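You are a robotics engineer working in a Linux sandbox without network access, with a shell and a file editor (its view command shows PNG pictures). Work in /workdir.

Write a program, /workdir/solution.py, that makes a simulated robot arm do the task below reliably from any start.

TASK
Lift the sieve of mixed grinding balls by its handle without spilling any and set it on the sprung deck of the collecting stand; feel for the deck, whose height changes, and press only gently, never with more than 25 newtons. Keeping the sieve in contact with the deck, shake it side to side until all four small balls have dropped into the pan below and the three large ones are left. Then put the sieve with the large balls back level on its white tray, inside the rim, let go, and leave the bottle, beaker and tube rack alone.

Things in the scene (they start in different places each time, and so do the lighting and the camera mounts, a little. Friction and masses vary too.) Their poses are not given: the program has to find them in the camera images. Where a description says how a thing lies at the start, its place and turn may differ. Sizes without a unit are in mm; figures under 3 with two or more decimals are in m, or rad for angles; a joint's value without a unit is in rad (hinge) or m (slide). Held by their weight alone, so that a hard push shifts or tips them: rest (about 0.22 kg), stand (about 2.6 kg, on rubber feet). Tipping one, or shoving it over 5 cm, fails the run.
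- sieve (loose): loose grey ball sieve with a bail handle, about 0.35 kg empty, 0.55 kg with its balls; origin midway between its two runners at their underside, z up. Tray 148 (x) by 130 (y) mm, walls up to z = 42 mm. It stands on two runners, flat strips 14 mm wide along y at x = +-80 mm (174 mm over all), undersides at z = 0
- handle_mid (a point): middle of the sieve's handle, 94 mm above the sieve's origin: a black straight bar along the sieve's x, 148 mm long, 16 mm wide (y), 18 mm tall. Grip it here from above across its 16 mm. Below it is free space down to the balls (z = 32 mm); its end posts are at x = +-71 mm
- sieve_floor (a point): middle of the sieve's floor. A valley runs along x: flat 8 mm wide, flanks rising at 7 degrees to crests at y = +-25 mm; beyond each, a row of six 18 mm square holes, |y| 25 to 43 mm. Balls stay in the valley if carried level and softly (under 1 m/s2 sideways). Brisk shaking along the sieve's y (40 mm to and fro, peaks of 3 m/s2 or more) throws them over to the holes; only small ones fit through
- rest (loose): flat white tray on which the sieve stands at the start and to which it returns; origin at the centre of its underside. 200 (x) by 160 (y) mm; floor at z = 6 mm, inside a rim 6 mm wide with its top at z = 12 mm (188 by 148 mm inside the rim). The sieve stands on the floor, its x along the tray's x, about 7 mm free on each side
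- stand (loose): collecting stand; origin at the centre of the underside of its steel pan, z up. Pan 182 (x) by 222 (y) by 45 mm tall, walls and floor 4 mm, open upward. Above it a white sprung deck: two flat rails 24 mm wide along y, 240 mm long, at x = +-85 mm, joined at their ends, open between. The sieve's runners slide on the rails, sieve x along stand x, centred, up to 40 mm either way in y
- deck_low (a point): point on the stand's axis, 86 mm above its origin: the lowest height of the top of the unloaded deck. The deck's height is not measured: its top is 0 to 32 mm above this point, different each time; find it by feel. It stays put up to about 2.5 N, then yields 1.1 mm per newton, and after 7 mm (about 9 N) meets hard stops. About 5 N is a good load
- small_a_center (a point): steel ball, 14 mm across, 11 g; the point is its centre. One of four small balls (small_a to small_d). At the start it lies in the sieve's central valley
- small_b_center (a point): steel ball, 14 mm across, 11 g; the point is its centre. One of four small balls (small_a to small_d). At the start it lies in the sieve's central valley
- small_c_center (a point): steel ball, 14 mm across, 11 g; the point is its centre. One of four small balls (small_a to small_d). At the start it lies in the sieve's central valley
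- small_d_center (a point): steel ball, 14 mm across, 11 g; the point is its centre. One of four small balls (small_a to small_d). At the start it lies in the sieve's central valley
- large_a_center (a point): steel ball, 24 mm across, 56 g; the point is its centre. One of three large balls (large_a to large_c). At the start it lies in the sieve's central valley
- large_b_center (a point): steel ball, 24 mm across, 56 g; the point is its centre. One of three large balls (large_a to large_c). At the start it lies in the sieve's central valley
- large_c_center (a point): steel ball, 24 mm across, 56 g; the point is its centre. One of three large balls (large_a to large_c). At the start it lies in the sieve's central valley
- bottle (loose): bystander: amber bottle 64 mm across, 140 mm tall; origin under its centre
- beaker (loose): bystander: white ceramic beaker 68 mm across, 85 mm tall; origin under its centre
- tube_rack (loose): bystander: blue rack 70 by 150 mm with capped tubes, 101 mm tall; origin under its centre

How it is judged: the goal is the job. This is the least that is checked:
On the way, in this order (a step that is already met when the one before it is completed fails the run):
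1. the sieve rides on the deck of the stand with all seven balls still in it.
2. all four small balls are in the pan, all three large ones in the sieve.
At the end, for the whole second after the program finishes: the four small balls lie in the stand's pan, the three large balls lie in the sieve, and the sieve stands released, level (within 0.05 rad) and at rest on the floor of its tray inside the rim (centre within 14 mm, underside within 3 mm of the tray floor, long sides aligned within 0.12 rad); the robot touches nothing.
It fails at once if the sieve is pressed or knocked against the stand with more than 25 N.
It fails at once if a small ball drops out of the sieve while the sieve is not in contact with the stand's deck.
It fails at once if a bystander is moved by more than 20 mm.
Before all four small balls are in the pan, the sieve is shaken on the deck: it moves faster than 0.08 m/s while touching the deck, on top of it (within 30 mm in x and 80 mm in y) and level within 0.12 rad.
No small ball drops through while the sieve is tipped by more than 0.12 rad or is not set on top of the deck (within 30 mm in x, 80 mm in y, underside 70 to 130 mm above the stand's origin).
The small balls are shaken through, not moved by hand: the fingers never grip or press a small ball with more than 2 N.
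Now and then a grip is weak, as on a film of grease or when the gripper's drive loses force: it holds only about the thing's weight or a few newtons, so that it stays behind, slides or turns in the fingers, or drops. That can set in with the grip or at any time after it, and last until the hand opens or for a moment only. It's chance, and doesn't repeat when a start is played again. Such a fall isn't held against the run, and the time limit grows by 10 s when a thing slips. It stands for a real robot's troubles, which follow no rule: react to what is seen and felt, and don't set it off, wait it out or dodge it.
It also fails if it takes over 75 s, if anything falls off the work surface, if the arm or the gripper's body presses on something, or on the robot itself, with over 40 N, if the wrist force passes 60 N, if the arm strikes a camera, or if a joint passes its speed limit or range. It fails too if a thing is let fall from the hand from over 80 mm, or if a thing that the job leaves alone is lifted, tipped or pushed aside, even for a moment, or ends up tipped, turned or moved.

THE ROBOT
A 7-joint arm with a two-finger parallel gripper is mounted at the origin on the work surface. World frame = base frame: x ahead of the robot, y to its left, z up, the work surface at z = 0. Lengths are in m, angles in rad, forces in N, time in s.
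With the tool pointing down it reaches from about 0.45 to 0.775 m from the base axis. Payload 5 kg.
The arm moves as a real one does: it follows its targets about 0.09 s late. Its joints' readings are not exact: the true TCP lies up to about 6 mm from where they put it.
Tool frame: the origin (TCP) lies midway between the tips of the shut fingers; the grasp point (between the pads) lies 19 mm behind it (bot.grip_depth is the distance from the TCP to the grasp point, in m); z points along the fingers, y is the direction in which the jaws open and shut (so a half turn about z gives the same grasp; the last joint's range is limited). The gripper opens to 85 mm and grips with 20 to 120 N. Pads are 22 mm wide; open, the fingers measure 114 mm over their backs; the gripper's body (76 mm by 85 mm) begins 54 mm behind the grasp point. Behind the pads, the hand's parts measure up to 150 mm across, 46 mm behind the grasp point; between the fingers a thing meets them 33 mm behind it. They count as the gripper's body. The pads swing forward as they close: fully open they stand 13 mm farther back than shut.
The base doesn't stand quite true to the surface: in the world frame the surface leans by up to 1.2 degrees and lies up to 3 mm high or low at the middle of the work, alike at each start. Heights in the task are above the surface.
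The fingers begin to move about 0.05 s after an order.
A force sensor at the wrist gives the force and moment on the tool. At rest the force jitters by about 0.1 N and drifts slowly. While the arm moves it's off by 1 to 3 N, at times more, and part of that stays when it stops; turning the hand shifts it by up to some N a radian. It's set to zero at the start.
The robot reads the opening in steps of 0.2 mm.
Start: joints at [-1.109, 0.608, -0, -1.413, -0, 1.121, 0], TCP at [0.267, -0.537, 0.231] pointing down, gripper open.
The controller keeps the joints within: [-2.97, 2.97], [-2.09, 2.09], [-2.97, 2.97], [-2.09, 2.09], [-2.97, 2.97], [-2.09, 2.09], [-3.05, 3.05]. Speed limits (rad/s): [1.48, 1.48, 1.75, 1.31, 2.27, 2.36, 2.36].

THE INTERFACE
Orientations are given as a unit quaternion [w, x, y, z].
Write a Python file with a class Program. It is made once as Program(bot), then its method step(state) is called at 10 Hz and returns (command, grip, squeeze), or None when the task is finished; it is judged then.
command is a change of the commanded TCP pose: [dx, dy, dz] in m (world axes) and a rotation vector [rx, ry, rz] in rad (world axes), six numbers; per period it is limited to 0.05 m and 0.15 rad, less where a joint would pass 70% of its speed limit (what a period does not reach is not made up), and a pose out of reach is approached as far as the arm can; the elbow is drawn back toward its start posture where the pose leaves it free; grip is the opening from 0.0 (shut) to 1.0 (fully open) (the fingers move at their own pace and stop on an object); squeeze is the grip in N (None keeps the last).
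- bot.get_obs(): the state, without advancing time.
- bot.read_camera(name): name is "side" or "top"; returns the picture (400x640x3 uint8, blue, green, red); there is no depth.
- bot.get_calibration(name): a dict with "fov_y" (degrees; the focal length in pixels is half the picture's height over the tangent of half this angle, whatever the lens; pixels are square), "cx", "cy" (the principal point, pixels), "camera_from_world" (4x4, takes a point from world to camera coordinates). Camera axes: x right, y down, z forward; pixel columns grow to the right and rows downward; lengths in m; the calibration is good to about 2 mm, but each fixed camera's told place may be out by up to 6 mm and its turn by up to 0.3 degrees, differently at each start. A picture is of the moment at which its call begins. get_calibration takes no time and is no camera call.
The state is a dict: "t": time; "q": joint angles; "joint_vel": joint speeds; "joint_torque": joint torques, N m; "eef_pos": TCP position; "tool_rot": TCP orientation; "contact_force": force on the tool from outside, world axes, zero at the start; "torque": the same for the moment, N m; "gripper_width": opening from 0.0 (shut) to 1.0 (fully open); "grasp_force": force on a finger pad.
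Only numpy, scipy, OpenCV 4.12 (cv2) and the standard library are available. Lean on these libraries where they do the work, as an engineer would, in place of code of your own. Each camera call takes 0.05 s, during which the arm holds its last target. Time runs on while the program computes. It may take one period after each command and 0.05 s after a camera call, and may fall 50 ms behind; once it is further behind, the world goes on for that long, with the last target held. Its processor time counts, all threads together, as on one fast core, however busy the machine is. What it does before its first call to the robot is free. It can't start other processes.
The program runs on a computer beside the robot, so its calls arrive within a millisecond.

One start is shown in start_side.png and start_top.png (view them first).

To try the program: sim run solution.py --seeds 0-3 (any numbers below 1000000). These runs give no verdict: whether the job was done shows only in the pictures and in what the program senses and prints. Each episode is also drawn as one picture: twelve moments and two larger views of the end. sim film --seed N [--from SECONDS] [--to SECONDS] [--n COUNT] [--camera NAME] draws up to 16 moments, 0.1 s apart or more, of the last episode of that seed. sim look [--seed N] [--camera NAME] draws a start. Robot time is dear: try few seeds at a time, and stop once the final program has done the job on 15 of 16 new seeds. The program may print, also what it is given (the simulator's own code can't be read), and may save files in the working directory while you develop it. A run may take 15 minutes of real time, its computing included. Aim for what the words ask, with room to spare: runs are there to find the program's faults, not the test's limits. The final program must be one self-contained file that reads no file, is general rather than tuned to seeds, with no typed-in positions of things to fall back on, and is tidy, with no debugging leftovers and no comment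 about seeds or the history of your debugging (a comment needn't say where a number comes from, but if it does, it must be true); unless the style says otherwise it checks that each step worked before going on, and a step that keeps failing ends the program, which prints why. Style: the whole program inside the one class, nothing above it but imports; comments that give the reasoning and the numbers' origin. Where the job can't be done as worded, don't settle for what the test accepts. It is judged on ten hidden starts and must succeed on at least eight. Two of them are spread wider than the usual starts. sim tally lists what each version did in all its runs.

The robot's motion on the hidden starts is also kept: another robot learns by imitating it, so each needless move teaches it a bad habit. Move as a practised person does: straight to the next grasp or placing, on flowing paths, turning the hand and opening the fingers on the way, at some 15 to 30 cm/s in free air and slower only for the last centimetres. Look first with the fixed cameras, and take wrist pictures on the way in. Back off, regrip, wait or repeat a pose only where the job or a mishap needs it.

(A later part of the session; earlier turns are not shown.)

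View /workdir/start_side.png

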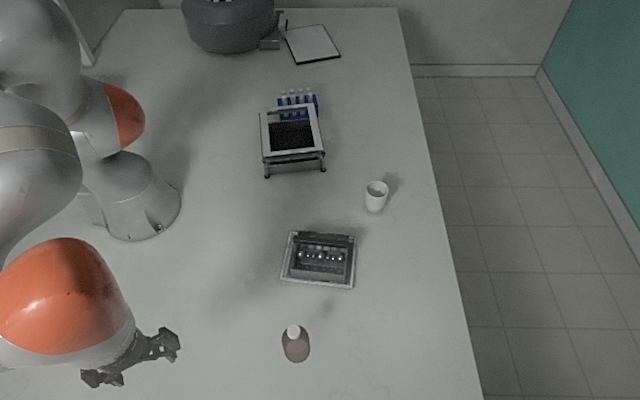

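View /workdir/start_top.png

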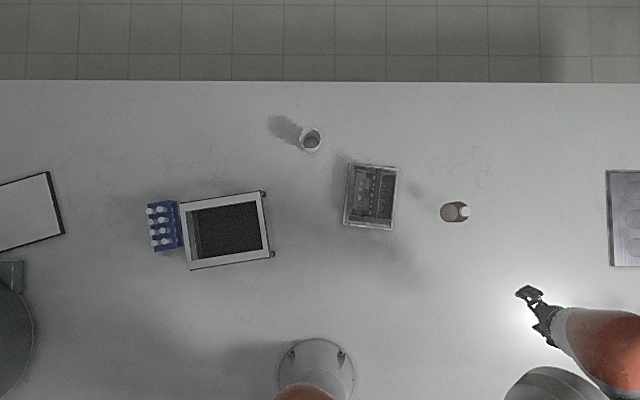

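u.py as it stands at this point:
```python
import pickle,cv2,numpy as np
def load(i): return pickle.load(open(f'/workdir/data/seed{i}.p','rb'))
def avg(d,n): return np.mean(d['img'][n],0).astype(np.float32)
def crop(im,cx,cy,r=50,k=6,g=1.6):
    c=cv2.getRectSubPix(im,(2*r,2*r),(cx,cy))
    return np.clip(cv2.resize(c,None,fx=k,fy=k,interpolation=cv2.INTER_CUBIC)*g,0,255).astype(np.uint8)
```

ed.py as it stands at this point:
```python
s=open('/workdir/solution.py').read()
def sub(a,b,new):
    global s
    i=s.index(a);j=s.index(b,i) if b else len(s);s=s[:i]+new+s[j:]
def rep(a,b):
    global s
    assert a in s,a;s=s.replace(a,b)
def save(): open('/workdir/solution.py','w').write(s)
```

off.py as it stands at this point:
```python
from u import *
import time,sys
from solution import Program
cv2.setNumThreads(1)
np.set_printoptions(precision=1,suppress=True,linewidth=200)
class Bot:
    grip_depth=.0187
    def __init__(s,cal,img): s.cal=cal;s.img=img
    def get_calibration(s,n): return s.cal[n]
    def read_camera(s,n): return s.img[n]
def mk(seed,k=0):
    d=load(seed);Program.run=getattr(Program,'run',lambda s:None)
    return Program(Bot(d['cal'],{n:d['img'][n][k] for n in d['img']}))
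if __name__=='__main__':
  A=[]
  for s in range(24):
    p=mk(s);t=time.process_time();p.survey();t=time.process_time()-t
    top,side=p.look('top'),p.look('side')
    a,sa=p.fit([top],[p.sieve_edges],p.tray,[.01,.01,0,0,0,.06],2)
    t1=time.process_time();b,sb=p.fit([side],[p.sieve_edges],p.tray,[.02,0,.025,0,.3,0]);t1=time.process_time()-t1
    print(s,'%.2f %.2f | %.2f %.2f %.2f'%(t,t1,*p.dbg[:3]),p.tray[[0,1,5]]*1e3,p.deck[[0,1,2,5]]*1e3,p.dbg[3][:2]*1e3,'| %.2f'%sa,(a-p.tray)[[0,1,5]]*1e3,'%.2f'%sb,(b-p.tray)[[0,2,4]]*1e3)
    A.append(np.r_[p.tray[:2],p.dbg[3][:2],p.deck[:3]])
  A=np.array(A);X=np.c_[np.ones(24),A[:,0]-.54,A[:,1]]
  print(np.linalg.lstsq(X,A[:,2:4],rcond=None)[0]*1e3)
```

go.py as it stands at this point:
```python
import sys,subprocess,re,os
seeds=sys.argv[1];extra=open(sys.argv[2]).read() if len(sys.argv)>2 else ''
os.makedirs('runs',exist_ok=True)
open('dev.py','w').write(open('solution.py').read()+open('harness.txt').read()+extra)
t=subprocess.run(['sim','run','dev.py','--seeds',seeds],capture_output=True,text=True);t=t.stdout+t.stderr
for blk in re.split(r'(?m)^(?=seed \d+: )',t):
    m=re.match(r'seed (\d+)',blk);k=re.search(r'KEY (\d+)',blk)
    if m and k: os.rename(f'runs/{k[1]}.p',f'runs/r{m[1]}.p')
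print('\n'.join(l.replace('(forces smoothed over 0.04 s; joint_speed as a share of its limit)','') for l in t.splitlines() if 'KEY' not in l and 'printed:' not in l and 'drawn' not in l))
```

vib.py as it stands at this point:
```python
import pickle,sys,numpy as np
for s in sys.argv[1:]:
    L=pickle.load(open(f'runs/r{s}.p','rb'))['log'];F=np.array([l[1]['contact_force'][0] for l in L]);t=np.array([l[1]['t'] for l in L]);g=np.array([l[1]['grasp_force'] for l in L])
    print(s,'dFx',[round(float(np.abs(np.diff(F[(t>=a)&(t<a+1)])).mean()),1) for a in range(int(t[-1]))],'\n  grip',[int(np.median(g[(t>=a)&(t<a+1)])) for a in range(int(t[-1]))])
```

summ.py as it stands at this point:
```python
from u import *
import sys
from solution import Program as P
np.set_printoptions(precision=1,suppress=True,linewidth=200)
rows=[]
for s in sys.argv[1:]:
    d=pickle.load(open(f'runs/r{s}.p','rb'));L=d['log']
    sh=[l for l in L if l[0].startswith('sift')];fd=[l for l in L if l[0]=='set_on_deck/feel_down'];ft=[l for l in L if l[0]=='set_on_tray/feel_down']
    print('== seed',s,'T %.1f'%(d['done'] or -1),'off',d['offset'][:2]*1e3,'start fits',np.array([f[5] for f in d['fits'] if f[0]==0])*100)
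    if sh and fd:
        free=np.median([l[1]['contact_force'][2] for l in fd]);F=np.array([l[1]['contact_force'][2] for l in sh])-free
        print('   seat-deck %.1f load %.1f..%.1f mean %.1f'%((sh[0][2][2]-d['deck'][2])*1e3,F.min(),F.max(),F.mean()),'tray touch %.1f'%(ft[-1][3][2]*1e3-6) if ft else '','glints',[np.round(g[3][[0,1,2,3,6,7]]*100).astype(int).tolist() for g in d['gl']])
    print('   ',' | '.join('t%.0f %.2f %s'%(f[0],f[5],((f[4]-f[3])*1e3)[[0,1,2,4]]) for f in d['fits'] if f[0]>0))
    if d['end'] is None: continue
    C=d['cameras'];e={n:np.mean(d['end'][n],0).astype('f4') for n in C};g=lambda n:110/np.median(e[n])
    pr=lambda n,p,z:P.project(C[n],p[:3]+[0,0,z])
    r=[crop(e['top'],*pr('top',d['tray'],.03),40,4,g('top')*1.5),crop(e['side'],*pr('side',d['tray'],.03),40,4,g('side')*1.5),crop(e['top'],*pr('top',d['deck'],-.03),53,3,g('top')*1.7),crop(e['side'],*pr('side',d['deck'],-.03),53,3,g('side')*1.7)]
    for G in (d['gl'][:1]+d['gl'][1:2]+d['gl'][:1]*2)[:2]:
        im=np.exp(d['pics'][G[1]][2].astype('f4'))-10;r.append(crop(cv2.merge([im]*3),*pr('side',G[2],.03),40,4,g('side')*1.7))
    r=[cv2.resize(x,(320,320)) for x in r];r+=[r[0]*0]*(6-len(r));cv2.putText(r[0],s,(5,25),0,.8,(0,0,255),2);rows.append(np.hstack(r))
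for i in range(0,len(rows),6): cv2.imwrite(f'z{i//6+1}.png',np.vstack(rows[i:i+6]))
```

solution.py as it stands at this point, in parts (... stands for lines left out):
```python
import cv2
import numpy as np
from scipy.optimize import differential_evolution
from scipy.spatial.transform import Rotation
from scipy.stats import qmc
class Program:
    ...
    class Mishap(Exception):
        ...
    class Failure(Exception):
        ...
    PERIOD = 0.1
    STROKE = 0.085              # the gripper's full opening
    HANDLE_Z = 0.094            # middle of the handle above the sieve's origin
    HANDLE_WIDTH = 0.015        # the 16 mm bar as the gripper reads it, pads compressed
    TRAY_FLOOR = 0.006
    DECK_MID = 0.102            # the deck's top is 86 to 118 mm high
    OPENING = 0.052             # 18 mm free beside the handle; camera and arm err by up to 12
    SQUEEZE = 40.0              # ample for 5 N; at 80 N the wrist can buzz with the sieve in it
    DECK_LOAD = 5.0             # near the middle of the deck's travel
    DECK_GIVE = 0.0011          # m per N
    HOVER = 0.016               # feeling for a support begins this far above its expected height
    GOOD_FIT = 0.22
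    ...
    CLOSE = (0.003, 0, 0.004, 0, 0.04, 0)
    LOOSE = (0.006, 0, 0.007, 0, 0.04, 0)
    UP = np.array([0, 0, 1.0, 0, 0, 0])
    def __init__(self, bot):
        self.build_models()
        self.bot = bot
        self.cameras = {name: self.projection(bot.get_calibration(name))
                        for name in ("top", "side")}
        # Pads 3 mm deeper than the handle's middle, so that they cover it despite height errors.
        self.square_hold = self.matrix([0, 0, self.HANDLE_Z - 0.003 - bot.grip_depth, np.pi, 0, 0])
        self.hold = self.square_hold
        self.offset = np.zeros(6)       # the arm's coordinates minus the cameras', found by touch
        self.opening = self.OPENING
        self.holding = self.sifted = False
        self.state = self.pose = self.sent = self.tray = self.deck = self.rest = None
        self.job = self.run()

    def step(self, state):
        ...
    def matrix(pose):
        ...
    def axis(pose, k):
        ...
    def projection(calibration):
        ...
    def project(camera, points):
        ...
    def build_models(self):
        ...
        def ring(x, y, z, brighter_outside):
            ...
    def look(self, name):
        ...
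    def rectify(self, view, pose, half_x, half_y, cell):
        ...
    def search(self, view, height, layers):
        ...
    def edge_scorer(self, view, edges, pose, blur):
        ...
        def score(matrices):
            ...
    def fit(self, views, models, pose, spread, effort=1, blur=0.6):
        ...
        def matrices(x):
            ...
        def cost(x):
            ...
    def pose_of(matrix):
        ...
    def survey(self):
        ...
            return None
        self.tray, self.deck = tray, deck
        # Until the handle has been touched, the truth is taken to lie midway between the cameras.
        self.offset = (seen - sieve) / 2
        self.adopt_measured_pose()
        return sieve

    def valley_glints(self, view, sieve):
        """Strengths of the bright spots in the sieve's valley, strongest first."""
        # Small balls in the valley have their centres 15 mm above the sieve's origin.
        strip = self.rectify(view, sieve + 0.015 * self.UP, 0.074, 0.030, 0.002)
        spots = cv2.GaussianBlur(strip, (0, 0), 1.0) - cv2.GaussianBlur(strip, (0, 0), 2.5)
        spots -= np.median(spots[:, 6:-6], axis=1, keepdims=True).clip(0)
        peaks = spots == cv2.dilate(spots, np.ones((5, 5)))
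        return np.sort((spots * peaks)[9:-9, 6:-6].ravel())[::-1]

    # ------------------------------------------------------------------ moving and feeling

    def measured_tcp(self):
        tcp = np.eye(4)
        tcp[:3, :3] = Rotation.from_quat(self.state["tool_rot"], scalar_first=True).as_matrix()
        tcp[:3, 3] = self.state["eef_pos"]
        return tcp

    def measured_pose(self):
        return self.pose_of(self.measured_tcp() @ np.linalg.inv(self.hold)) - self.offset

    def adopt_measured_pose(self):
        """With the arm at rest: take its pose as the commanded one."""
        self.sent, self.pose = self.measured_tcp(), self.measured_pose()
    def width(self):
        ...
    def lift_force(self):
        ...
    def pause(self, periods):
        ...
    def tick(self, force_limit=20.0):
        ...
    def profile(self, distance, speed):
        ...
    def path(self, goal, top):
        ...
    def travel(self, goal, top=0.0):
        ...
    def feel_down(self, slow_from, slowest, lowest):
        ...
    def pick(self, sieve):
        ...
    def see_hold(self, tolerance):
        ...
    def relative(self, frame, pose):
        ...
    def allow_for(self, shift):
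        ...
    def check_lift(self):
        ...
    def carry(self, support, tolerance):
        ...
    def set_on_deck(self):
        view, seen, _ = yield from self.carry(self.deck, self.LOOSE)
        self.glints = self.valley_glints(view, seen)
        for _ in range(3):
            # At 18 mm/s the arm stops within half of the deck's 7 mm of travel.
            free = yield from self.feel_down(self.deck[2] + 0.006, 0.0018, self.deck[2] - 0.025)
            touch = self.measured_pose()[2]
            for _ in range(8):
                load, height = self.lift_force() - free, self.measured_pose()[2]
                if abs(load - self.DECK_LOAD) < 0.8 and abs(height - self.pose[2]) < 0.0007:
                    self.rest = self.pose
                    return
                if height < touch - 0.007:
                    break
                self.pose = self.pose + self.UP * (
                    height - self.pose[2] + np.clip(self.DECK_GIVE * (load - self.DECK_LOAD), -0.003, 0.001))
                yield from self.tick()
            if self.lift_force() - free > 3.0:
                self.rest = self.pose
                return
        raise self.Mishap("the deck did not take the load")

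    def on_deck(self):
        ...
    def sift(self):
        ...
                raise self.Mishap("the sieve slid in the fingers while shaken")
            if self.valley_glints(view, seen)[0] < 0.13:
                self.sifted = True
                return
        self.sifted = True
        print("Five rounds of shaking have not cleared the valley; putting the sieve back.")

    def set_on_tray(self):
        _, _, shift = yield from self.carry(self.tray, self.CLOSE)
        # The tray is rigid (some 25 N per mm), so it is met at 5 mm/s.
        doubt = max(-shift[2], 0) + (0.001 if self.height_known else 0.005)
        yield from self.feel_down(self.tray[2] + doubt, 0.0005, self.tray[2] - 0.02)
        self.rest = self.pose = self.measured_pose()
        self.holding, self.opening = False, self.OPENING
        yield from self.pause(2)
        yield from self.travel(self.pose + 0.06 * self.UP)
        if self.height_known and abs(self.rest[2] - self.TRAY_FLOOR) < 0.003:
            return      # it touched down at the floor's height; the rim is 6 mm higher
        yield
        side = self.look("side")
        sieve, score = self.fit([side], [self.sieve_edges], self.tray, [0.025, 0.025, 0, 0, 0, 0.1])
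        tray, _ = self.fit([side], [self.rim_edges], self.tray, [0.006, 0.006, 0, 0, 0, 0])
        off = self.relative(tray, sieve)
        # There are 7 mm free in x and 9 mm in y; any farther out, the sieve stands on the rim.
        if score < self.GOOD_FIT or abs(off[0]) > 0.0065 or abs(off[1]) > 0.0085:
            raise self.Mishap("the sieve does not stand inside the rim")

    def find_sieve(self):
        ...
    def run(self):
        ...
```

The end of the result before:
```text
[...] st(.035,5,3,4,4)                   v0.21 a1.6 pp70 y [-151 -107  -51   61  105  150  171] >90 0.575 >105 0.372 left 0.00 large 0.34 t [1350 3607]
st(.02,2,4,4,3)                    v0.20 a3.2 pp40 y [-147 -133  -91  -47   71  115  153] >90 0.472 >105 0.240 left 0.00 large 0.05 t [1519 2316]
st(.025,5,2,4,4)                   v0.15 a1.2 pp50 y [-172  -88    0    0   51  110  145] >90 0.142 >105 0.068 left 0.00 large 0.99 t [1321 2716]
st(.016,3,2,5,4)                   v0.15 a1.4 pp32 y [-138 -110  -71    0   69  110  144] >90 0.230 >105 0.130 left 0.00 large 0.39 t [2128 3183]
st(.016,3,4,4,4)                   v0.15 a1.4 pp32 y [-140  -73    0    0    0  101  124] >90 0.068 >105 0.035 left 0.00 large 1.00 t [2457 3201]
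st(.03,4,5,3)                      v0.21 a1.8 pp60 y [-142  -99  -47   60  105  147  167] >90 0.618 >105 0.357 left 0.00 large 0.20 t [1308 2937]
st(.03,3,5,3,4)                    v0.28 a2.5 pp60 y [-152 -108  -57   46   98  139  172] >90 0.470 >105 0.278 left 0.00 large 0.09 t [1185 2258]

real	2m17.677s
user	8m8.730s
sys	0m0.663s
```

```bash
cd /workdir; export OMP_NUM_THREADS=1; sed -i 's/N=400/N=800/' balls.py; python3 balls.py "wave(9,.022,36,4)" "wave(9,.025,27,4)" "wave(9,.028,27,4)" "wave(9,.032,27,5)" "wave(10,.026,30,5)" "wave(10,.03,30,5)" "wave(10,.034,30,5)" "wave(10,.03,30,9)" "wave(11,.032,33,5)" "wave(11,.036,33,6)" "wave(9,.027,36,9)" "wave(8,.018,32,4)"
cat > stray.py <<'E'
from u import *
import sys
from solution import Program as P
T=[]
for s in sys.argv[1:]:
    d=pickle.load(open(f'runs/r{s}.p','rb'))
    if d.get('end') is None: continue
    e=np.mean([np.log(cv2.cvtColor(x,cv2.COLOR_BGR2GRAY)+10.) for x in d['end']['top']],0).astype('f4');b=d['pics'][0][2].astype('f4')
    o=np.clip(110+260*cv2.GaussianBlur(e-b,(0,0),.6),0,255).astype('u1')[90:350,120:520];o=cv2.resize(o,(640,416));cv2.putText(o,s,(5,25),0,.8,255,2);T.append(o)
T+=[T[0]*0]*(-len(T)%3)
cv2.imwrite('z4.png',np.vstack([np.hstack(T[i:i+3]) for i in range(0,len(T),3)]))
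E
python3 stray.py 0 1 2 3 4 5 6 7 8
```

View /workdir/z4.png

```text
wave(9,.022,36,4)                  v0.15 a2.1 pp41 y [-141 -106  -69  -31   70  104  140] >90 0.181 >105 0.085 left 0.00 large 0.03 t [1607 2379]
wave(9,.025,27,4)                  v0.17 a2.4 pp46 y [-136 -104  -65  -42   72  102  136] >90 0.191 >105 0.061 left 0.00 large 0.06 t [1374 2133]
wave(9,.028,27,4)                  v0.19 a2.7 pp52 y [-152 -100  -62  -39   74  104  137] >90 0.181 >105 0.065 left 0.00 large 0.07 t [1274 1841]
wave(9,.032,27,5)                  v0.21 a3.0 pp59 y [-135  -98  -60  -35   74  106  135] >90 0.190 >105 0.079 left 0.00 large 0.11 t [1281 1893]
wave(10,.026,30,5)                 v0.15 a2.3 pp49 y [-132 -106  -72  -30   72  101  126] >90 0.199 >105 0.066 left 0.00 large 0.12 t [1744 2735]
wave(10,.03,30,5)                  v0.18 a2.7 pp56 y [-132 -105  -66  -42   74  108  139] >90 0.206 >105 0.096 left 0.00 large 0.05 t [1458 2159]
wave(10,.034,30,5)                 v0.20 a3.0 pp64 y [-128  -94  -62  -41   73  107  142] >90 0.160 >105 0.070 left 0.00 large 0.05 t [1343 1983]
wave(10,.03,30,9)                  v0.18 a2.7 pp56 y [-136 -107  -71   42   69  101  145] >90 0.207 >105 0.076 left 0.00 large 0.07 t [1976 2517]
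wave(11,.032,33,5)                 v0.18 a2.6 pp61 y [-133 -105  -74  -42   73  112  132] >90 0.233 >105 0.109 left 0.00 large 0.09 t [1604 2712]
wave(11,.036,33,6)                 v0.20 a2.9 pp68 y [-151 -100  -72  -45   73  114  144] >90 0.217 >105 0.098 left 0.00 large 0.03 t [1557 2253]
wave(9,.027,36,9)                  v0.18 a2.6 pp50 y [-140 -105  -72   39   62   97  147] >90 0.193 >105 0.062 left 0.00 large 0.03 t [1731 2477]
wave(8,.018,32,4)                  v0.13 a1.7 pp33 y [-138 -106  -71   32   69  106  145] >90 0.185 >105 0.090 left 0.00 large 0.06 t [1578 2496]
```

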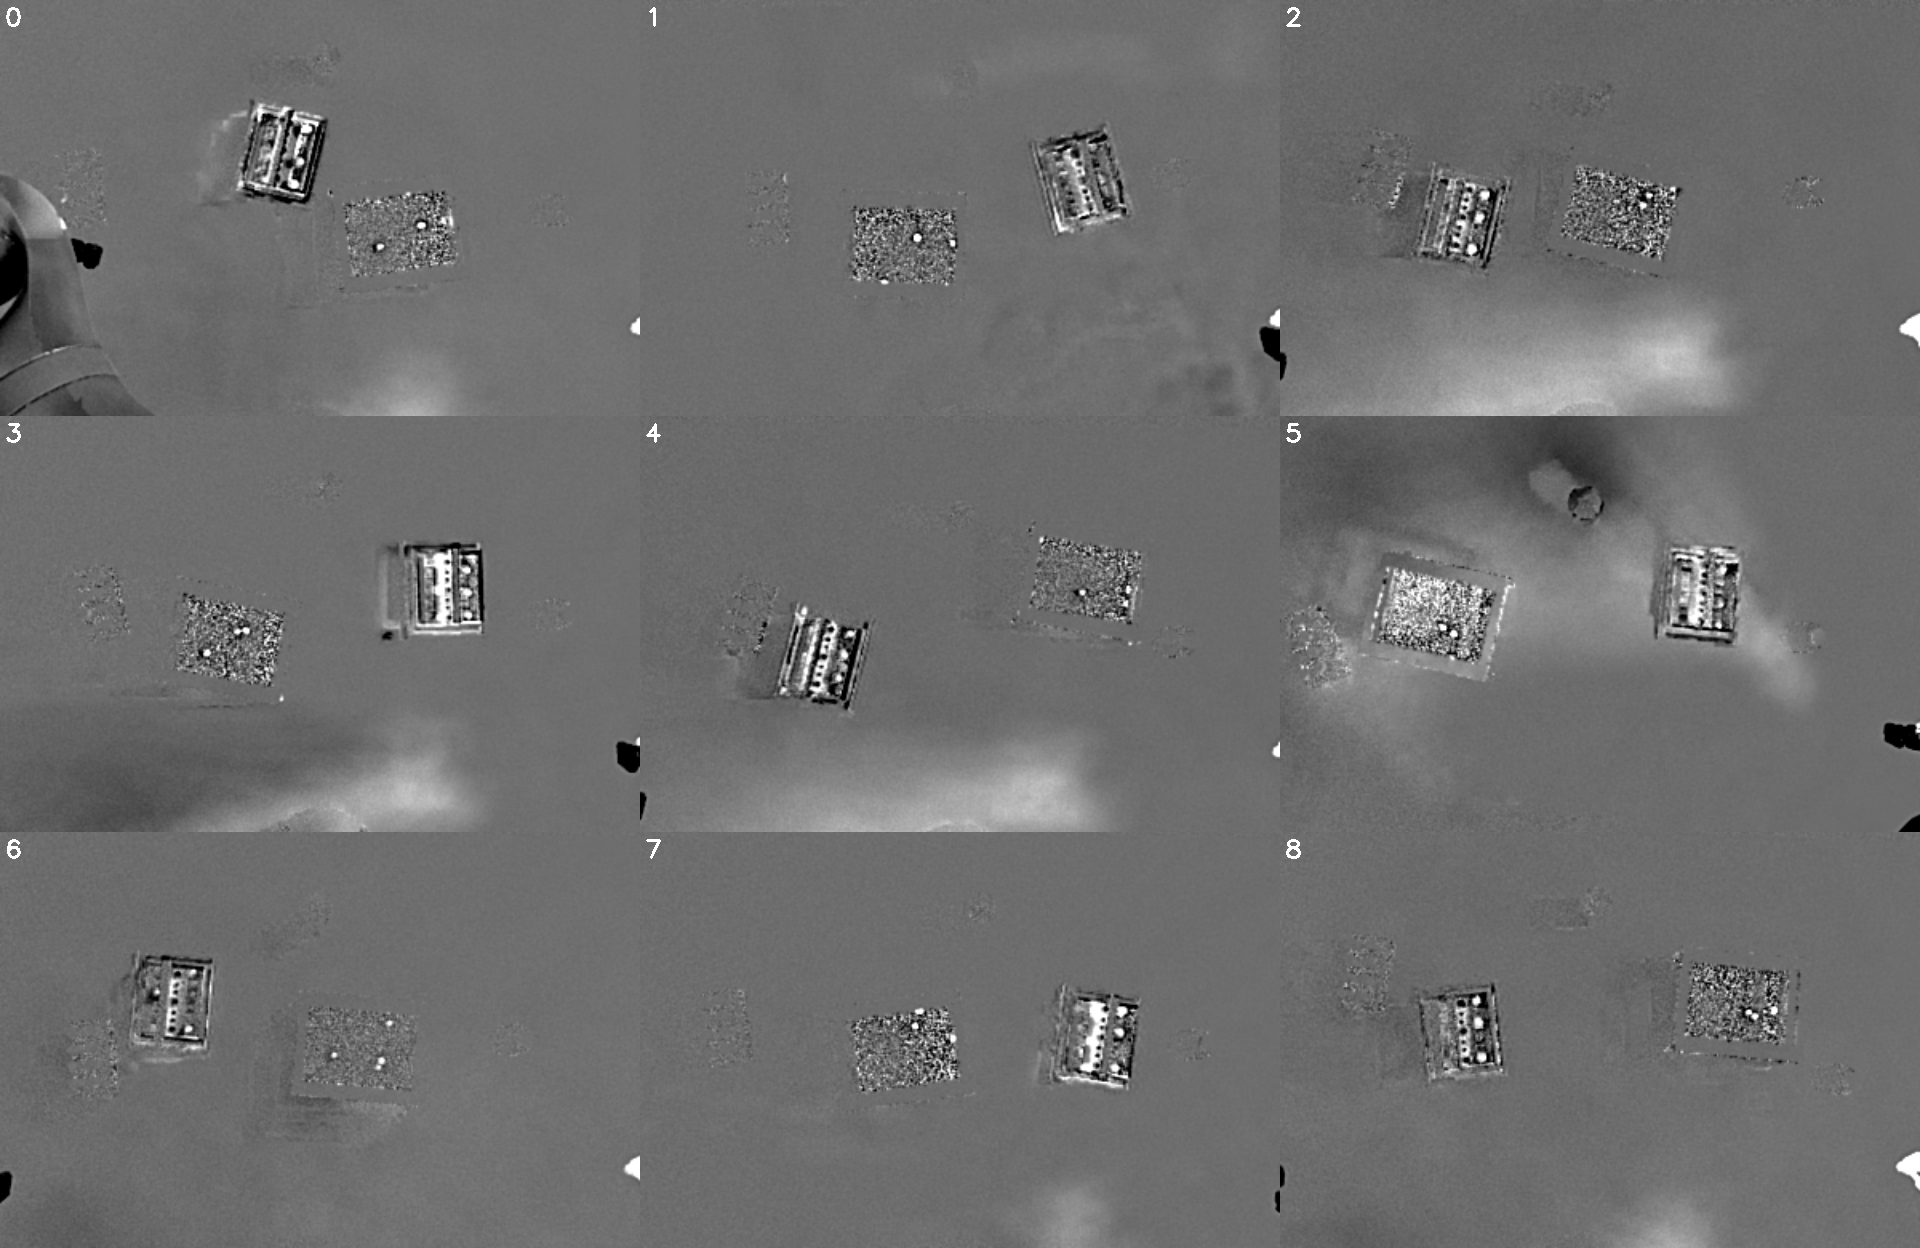

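```bash
cd /workdir; python3 - <<'E'
from ed import *
sub("    def valley_glints","    # ------------------------------------------------------------------ moving",'''    def valley_glints(self, view, sieve):
        """Strengths of the bright spots (balls) in the sieve's valley, strongest first."""
        # Small balls in the valley have their centres 15 mm above the sieve's origin.
        plane, cell = sieve + 0.015 * self.UP, 0.002
        strip = self.rectify(view, plane, 0.074, 0.030, cell)
        spots = cv2.GaussianBlur(strip, (0, 0), 1.0) - cv2.GaussianBlur(strip, (0, 0), 2.5)
        spots -= np.median(spots[:, 6:-6], axis=1, keepdims=True).clip(0)
        peaks = spots == cv2.dilate(spots, np.ones((5, 5)))
        x, y = np.meshgrid(np.arange(-37, 38) * cell, np.arange(-15, 16) * cell)
        # The finger nearer the camera glints too: leave out what lies behind its tip.
        camera = self.cameras[view[0]] @ self.matrix(plane)
        eye = -np.linalg.solve(camera[:, :3], camera[:, 3])
        tip = np.array([0, 0.018 * np.sign(eye[1]), 0.057])
        behind = tip + (tip - eye) * tip[2] / (eye[2] - tip[2])
        hidden = (abs(x - behind[0]) < 0.024) & ((behind[1] - y) * np.sign(eye[1]) > -0.004)
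        return np.sort(spots[peaks & (abs(x) < 0.063) & (abs(y) < 0.013) & ~hidden])[::-1]

''')
rep("""        self.glints = self.valley_glints(view, seen)
""","""        # The 4th to 7th strongest glints are the small balls, as they look in this light.
        self.ball_glint = np.clip(0.45 * np.median(self.valley_glints(view, seen)[3:7]), 0.08, 0.16)
""")
sub("    def sift(","    def set_on_tray",'''    def shake(self, periods):
        """Three swings along the sieve's y, each lasting the given number of control periods."""
        middle, count = self.pose, 3 * periods + 2
        for i in range(1, count + 1):
            envelope = min(1, i / 4, (count - i) / 5)
            sway = 0.0032 * periods * envelope * np.sin(2 * np.pi * i / periods)
            self.pose = middle + sway * self.axis(middle, 1)
            yield from self.tick()
            if self.state["grasp_force"] < 0.3 * self.SQUEEZE:
                self.holding, self.pose = False, middle
                raise self.Mishap("the grip weakened")

    def sift(self):
        """Shake the sieve on the deck until no ball is left in its valley.

        The small balls fall through and the large ones lodge in the holes. A falling ball can
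        rebound higher than the pan's wall, so it must not leave with much sideways speed. Hence
        the swing starts at 0.9 s, near the balls' own period in the valley: about 52 mm to and
        fro at 0.19 m/s then rocks them over the crests. It gets brisker only if that fails.
        """
        for periods in (9, 8, 7, 6, 5):
            yield from self.shake(periods)
            glints = []
            for _ in range(2):      # a ball that still rolls is in the valley at one of two looks
                yield from self.pause(2)
                view, seen, shift, slipped = self.see_hold(self.LOOSE)
                glints.extend(self.valley_glints(view, seen))
            if np.linalg.norm((self.measured_pose() - self.pose)[:3]) > 0.002:
                self.adopt_measured_pose()
            self.rest, self.sag = self.pose, shift[2]
            self.sifted = max(glints) < self.ball_glint
            if slipped:
                self.holding = False
                raise self.Mishap("the sieve slid in the fingers while shaken")
            if self.sifted:
                return
        self.sifted = True
        print("Five rounds of shaking have not cleared the valley; putting the sieve back.")

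''')
rep("        self.holding = self.sifted = False\n","        self.holding = self.sifted = False\n        self.ball_glint = 0.1           # a spot in the valley brighter than this is a ball\n")
save()
s=open('summ.py').read()
s=s.replace("""    print('   ',' | '.join('t%.0f %.2f %s'%(f[0],f[5],((f[4]-f[3])*1e3)[[0,1,2,4]]) for f in d['fits'] if f[0]>0))
""","""    if '-v' in sys.argv: print('   ',' | '.join('t%.0f %.2f %s'%(f[0],f[5],((f[4]-f[3])*1e3)[[0,1,2,4]]) for f in d['fits'] if f[0]>0))
""").replace("for s in sys.argv[1:]:","from off import mk\np=mk(0)\nfor s in [a for a in sys.argv[1:] if a!='-v']:").replace("g[3][[0,1,2,3,6,7]]","g[3][:8 if g is d['gl'][0] else 1]")
s=s.replace("    pr=lambda","""    p.cameras=C;v=[('top',np.log(cv2.cvtColor(e['top'],cv2.COLOR_BGR2GRAY)+10))];a,sa=p.fit(v,[p.sieve_edges],d['tray'],[.02,.02,0,0,0,.1],2);b,_=p.fit(v,[p.rim_edges],d['tray'],[.006,.006,0,0,0,.03]);k,_=p.fit(v,[p.deck_edges],d['deck'],[.01,.01,0,0,0,.03])
    print('   end: sieve in tray',p.relative(b,a)[[0,1,5]]*1e3,'%.2f'%sa,'tray moved',(b-d['tray'])[:2]*1e3,'stand moved',(k-d['deck'])[:2]*1e3)
    pr=lambda""").replace("d['gl'][1:2]","d['gl'][-1:]")
open('summ.py','w').write(s)
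E
python3 go.py 8-13; python3 summ.py 8 9 10 11 12 13; python3 stray.py 8 9 10 11 12 13
```

View /workdir/z1.png

View /workdir/z4.png

```text
seed 8: ran (24.2 s, 0.1 s of it while the program computed)
  peaks : {'wrist_N': 9.89, 'joint_speed': 0.38}
    done 19.6
seed 9: ran (22.12 s, 0.07 s of it while the program computed)
  peaks : {'wrist_N': 7.14, 'joint_speed': 0.46}
    done 17.3
seed 10: ran (23.62 s, 0.07 s of it while the program computed)
  peaks : {'wrist_N': 7.59, 'joint_speed': 0.4}
    done 18.8
seed 11: ran (33.69 s, 0.14 s of it while the program computed)
  peaks : {'wrist_N': 6.76, 'joint_speed': 0.37}
    Five rounds of shaking have not cleared the valley; putting the sieve back.
    done 29.1
seed 12: ran (21.54 s, 0.09 s of it while the program computed)
  peaks : {'wrist_N': 16.03, 'joint_speed': 0.31}
    done 16.8
seed 13: ran (21.22 s, 0.07 s of it while the program computed)
  peaks : {'wrist_N': 8.13, 'joint_speed': 0.35}
    done 16.6
6 run
== seed 8 T 19.6 off [-1.2 -0.5] start fits [68.5 35.1 15.4 40.1 32.4 37.9 60.9]
   seat-deck 1.9 load 3.7..5.6 mean 4.5 tray touch 6.1 glints [[47, 43, 43, 42, 41, 38, 37, 12], [7], [7]]
   end: sieve in tray [ 0.7  1.3 -5.9] 0.41 tray moved [ 0.1 -0.4] stand moved [-1.1 -0.9]
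== seed 9 T 17.3 off [-4.5 -3.7] start fits [72.4 34.8 19.4 41.3 30.1 31.1 63.3]
   seat-deck 1.5 load 3.9..6.5 mean 5.1 tray touch 0.6 glints [[54, 45, 45, 41, 40, 39, 31, 13], [6], [7]]
   end: sieve in tray [ 0.5 -0.   5.2] 0.41 tray moved [0.1 0.4] stand moved [ 0.8 -0.1]
== seed 10 T 18.8 off [-2.9 -4.3] start fits [68.2 23.8 14.1 33.4 28.2 33.7 59.4]
   seat-deck -2.4 load 3.8..5.4 mean 4.7 tray touch 0.5 glints [[43, 40, 39, 30, 27, 24, 23, 5], [4], [5]]
   end: sieve in tray [-0.4 -0.9 -8.4] 0.37 tray moved [ 0.1 -0. ] stand moved [ 0.  -0.3]
== seed 11 T 29.1 off [ 2.4 -3.8] start fits [68.9 31.6 15.1 47.7 36.8 38.3 61.3]
   seat-deck -3.0 load 4.1..6.1 mean 5.3 tray touch 0.6 glints [[43, 39, 37, 36, 36, 35, 34], [22], [23], [23], [22], [23], [22], [23], [22], [22], [23]]
   end: sieve in tray [-1.5 -1.1 13.2] 0.44 tray moved [0.8 0.2] stand moved [-0.4 -0. ]
== seed 12 T 16.8 off [-3.4 -4.4] start fits [66.2 26.2 11.  41.9 25.2 41.  59.8]
   seat-deck -1.1 load 4.2..5.6 mean 5.0 tray touch 0.3 glints [[48, 44, 43, 39, 37, 35, 34, 8], [6], [8]]
   end: sieve in tray [-2.2 -1.4 28.5] 0.37 tray moved [0.6 0.1] stand moved [ 0.5 -0.4]
== seed 13 T 16.6 off [-4.7 -1. ] start fits [72.4 25.  12.2 33.4 25.9 43.1 70.6]
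   seat-deck 2.3 load 4.1..5.9 mean 5.1 tray touch 0.8 glints [[60, 53, 51, 43, 41, 40, 39, 9], [8], [8]]
   end: sieve in tray [-0.9 -1.5  6.2] 0.31 tray moved [0.5 2.8] stand moved [0.2 0.1]
```

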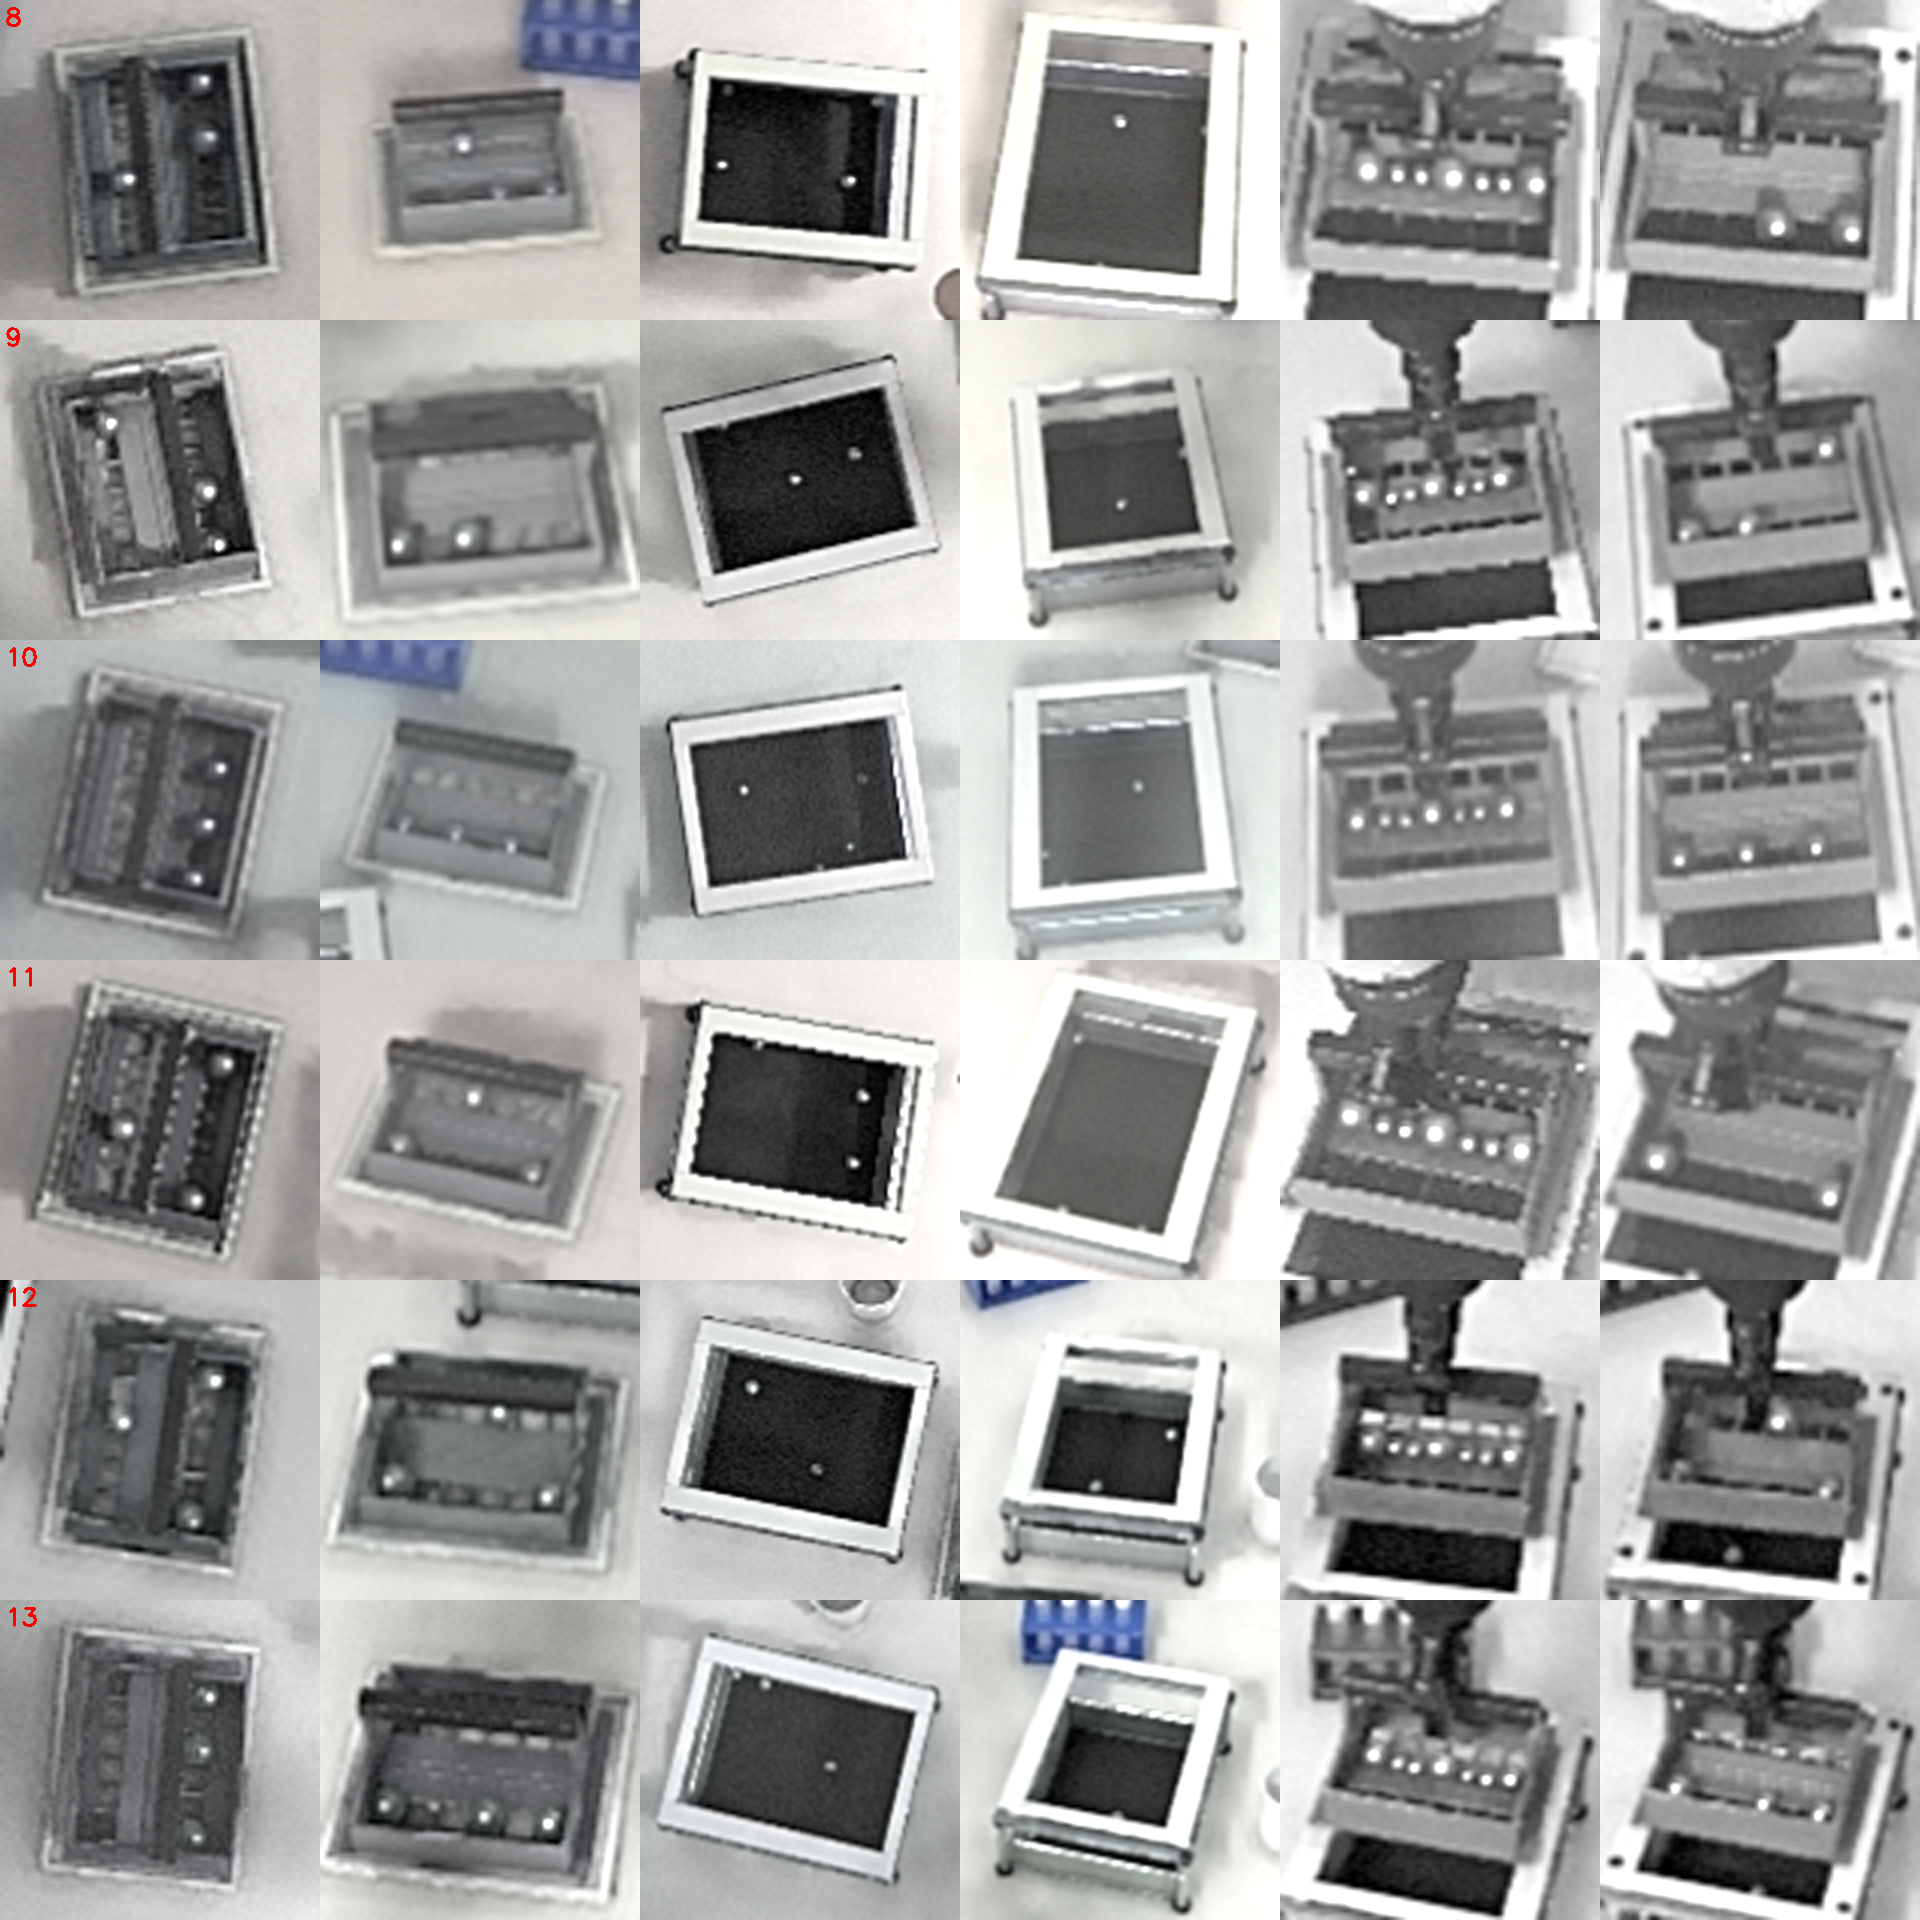

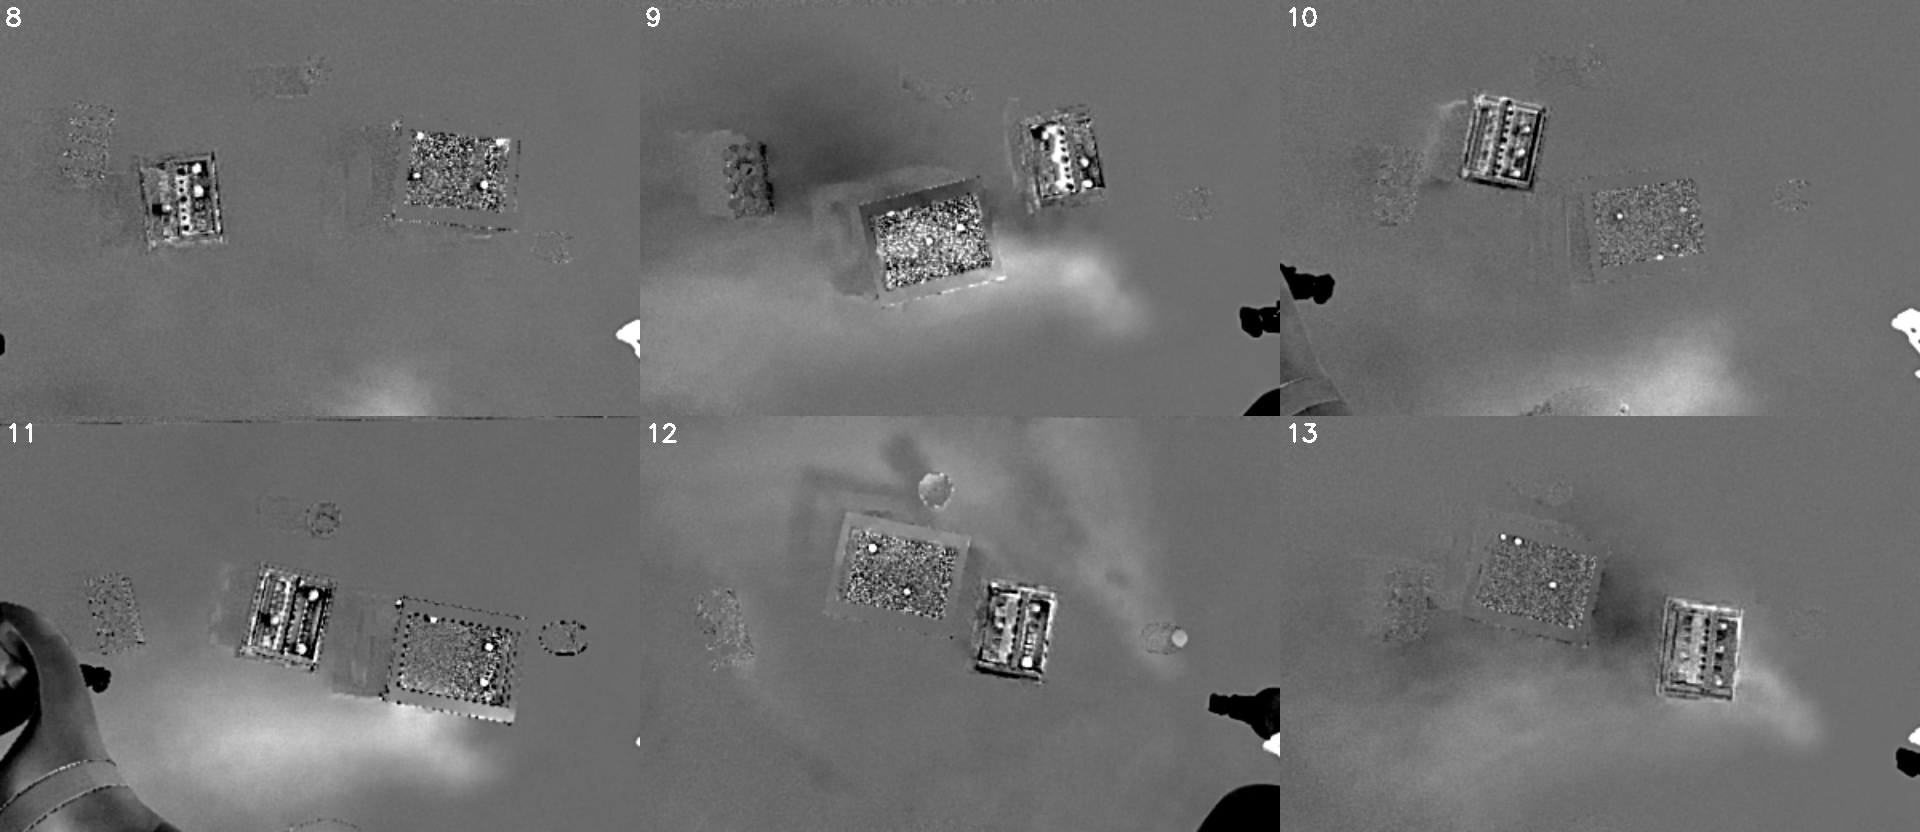

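```bash
cd /workdir; cat > strips.py <<'E'
from off import *
p=mk(0);rows=[]
for s in sys.argv[1:]:
    d=pickle.load(open(f'runs/r{s}.p','rb'));p.cameras=d['cameras'];r=[]
    for G in(d['gl'][0],d['gl'][-1]):
        v=('side',d['pics'][G[1]][2].astype('f4'));st=p.rectify(v,G[2]+.015*p.UP,.074,.03,.002)
        o=cv2.resize(np.clip((st-np.median(st))*150+110,0,255).astype('u1')[::-1],None,fx=6,fy=6,interpolation=cv2.INTER_CUBIC);o=cv2.merge([o]*3)
        cam=p.cameras['side']@p.matrix(G[2]+.015*p.UP);eye=-np.linalg.solve(cam[:,:3],cam[:,3])
        for tip in([0,-.018,.057],[0,-.04,.09],[0,-.055,.122]):
            tip=np.array(tip);b=tip+(tip-eye)*tip[2]/(eye[2]-tip[2]);cv2.circle(o,(int((b[0]+.075)*3000),int((.031-b[1])*3000)),3,(0,0,255),-1)
        cv2.putText(o,s+' '+str(np.round(p.valley_glints(v,G[2])[:7 if G is d['gl'][0] else 2]*100).astype(int)),(5,180),0,.6,(0,255,255),2);r.append(o)
    rows.append(np.hstack(r))
rows+=[rows[0]*0]*(len(rows)%2)
cv2.imwrite('z1.png',np.vstack([np.hstack(rows[i:i+2]) for i in range(0,len(rows),2)]))
E
python3 strips.py 0 1 2 3 4 5 6 7 8 9 10 11 12 13
```

View /workdir/z1.png

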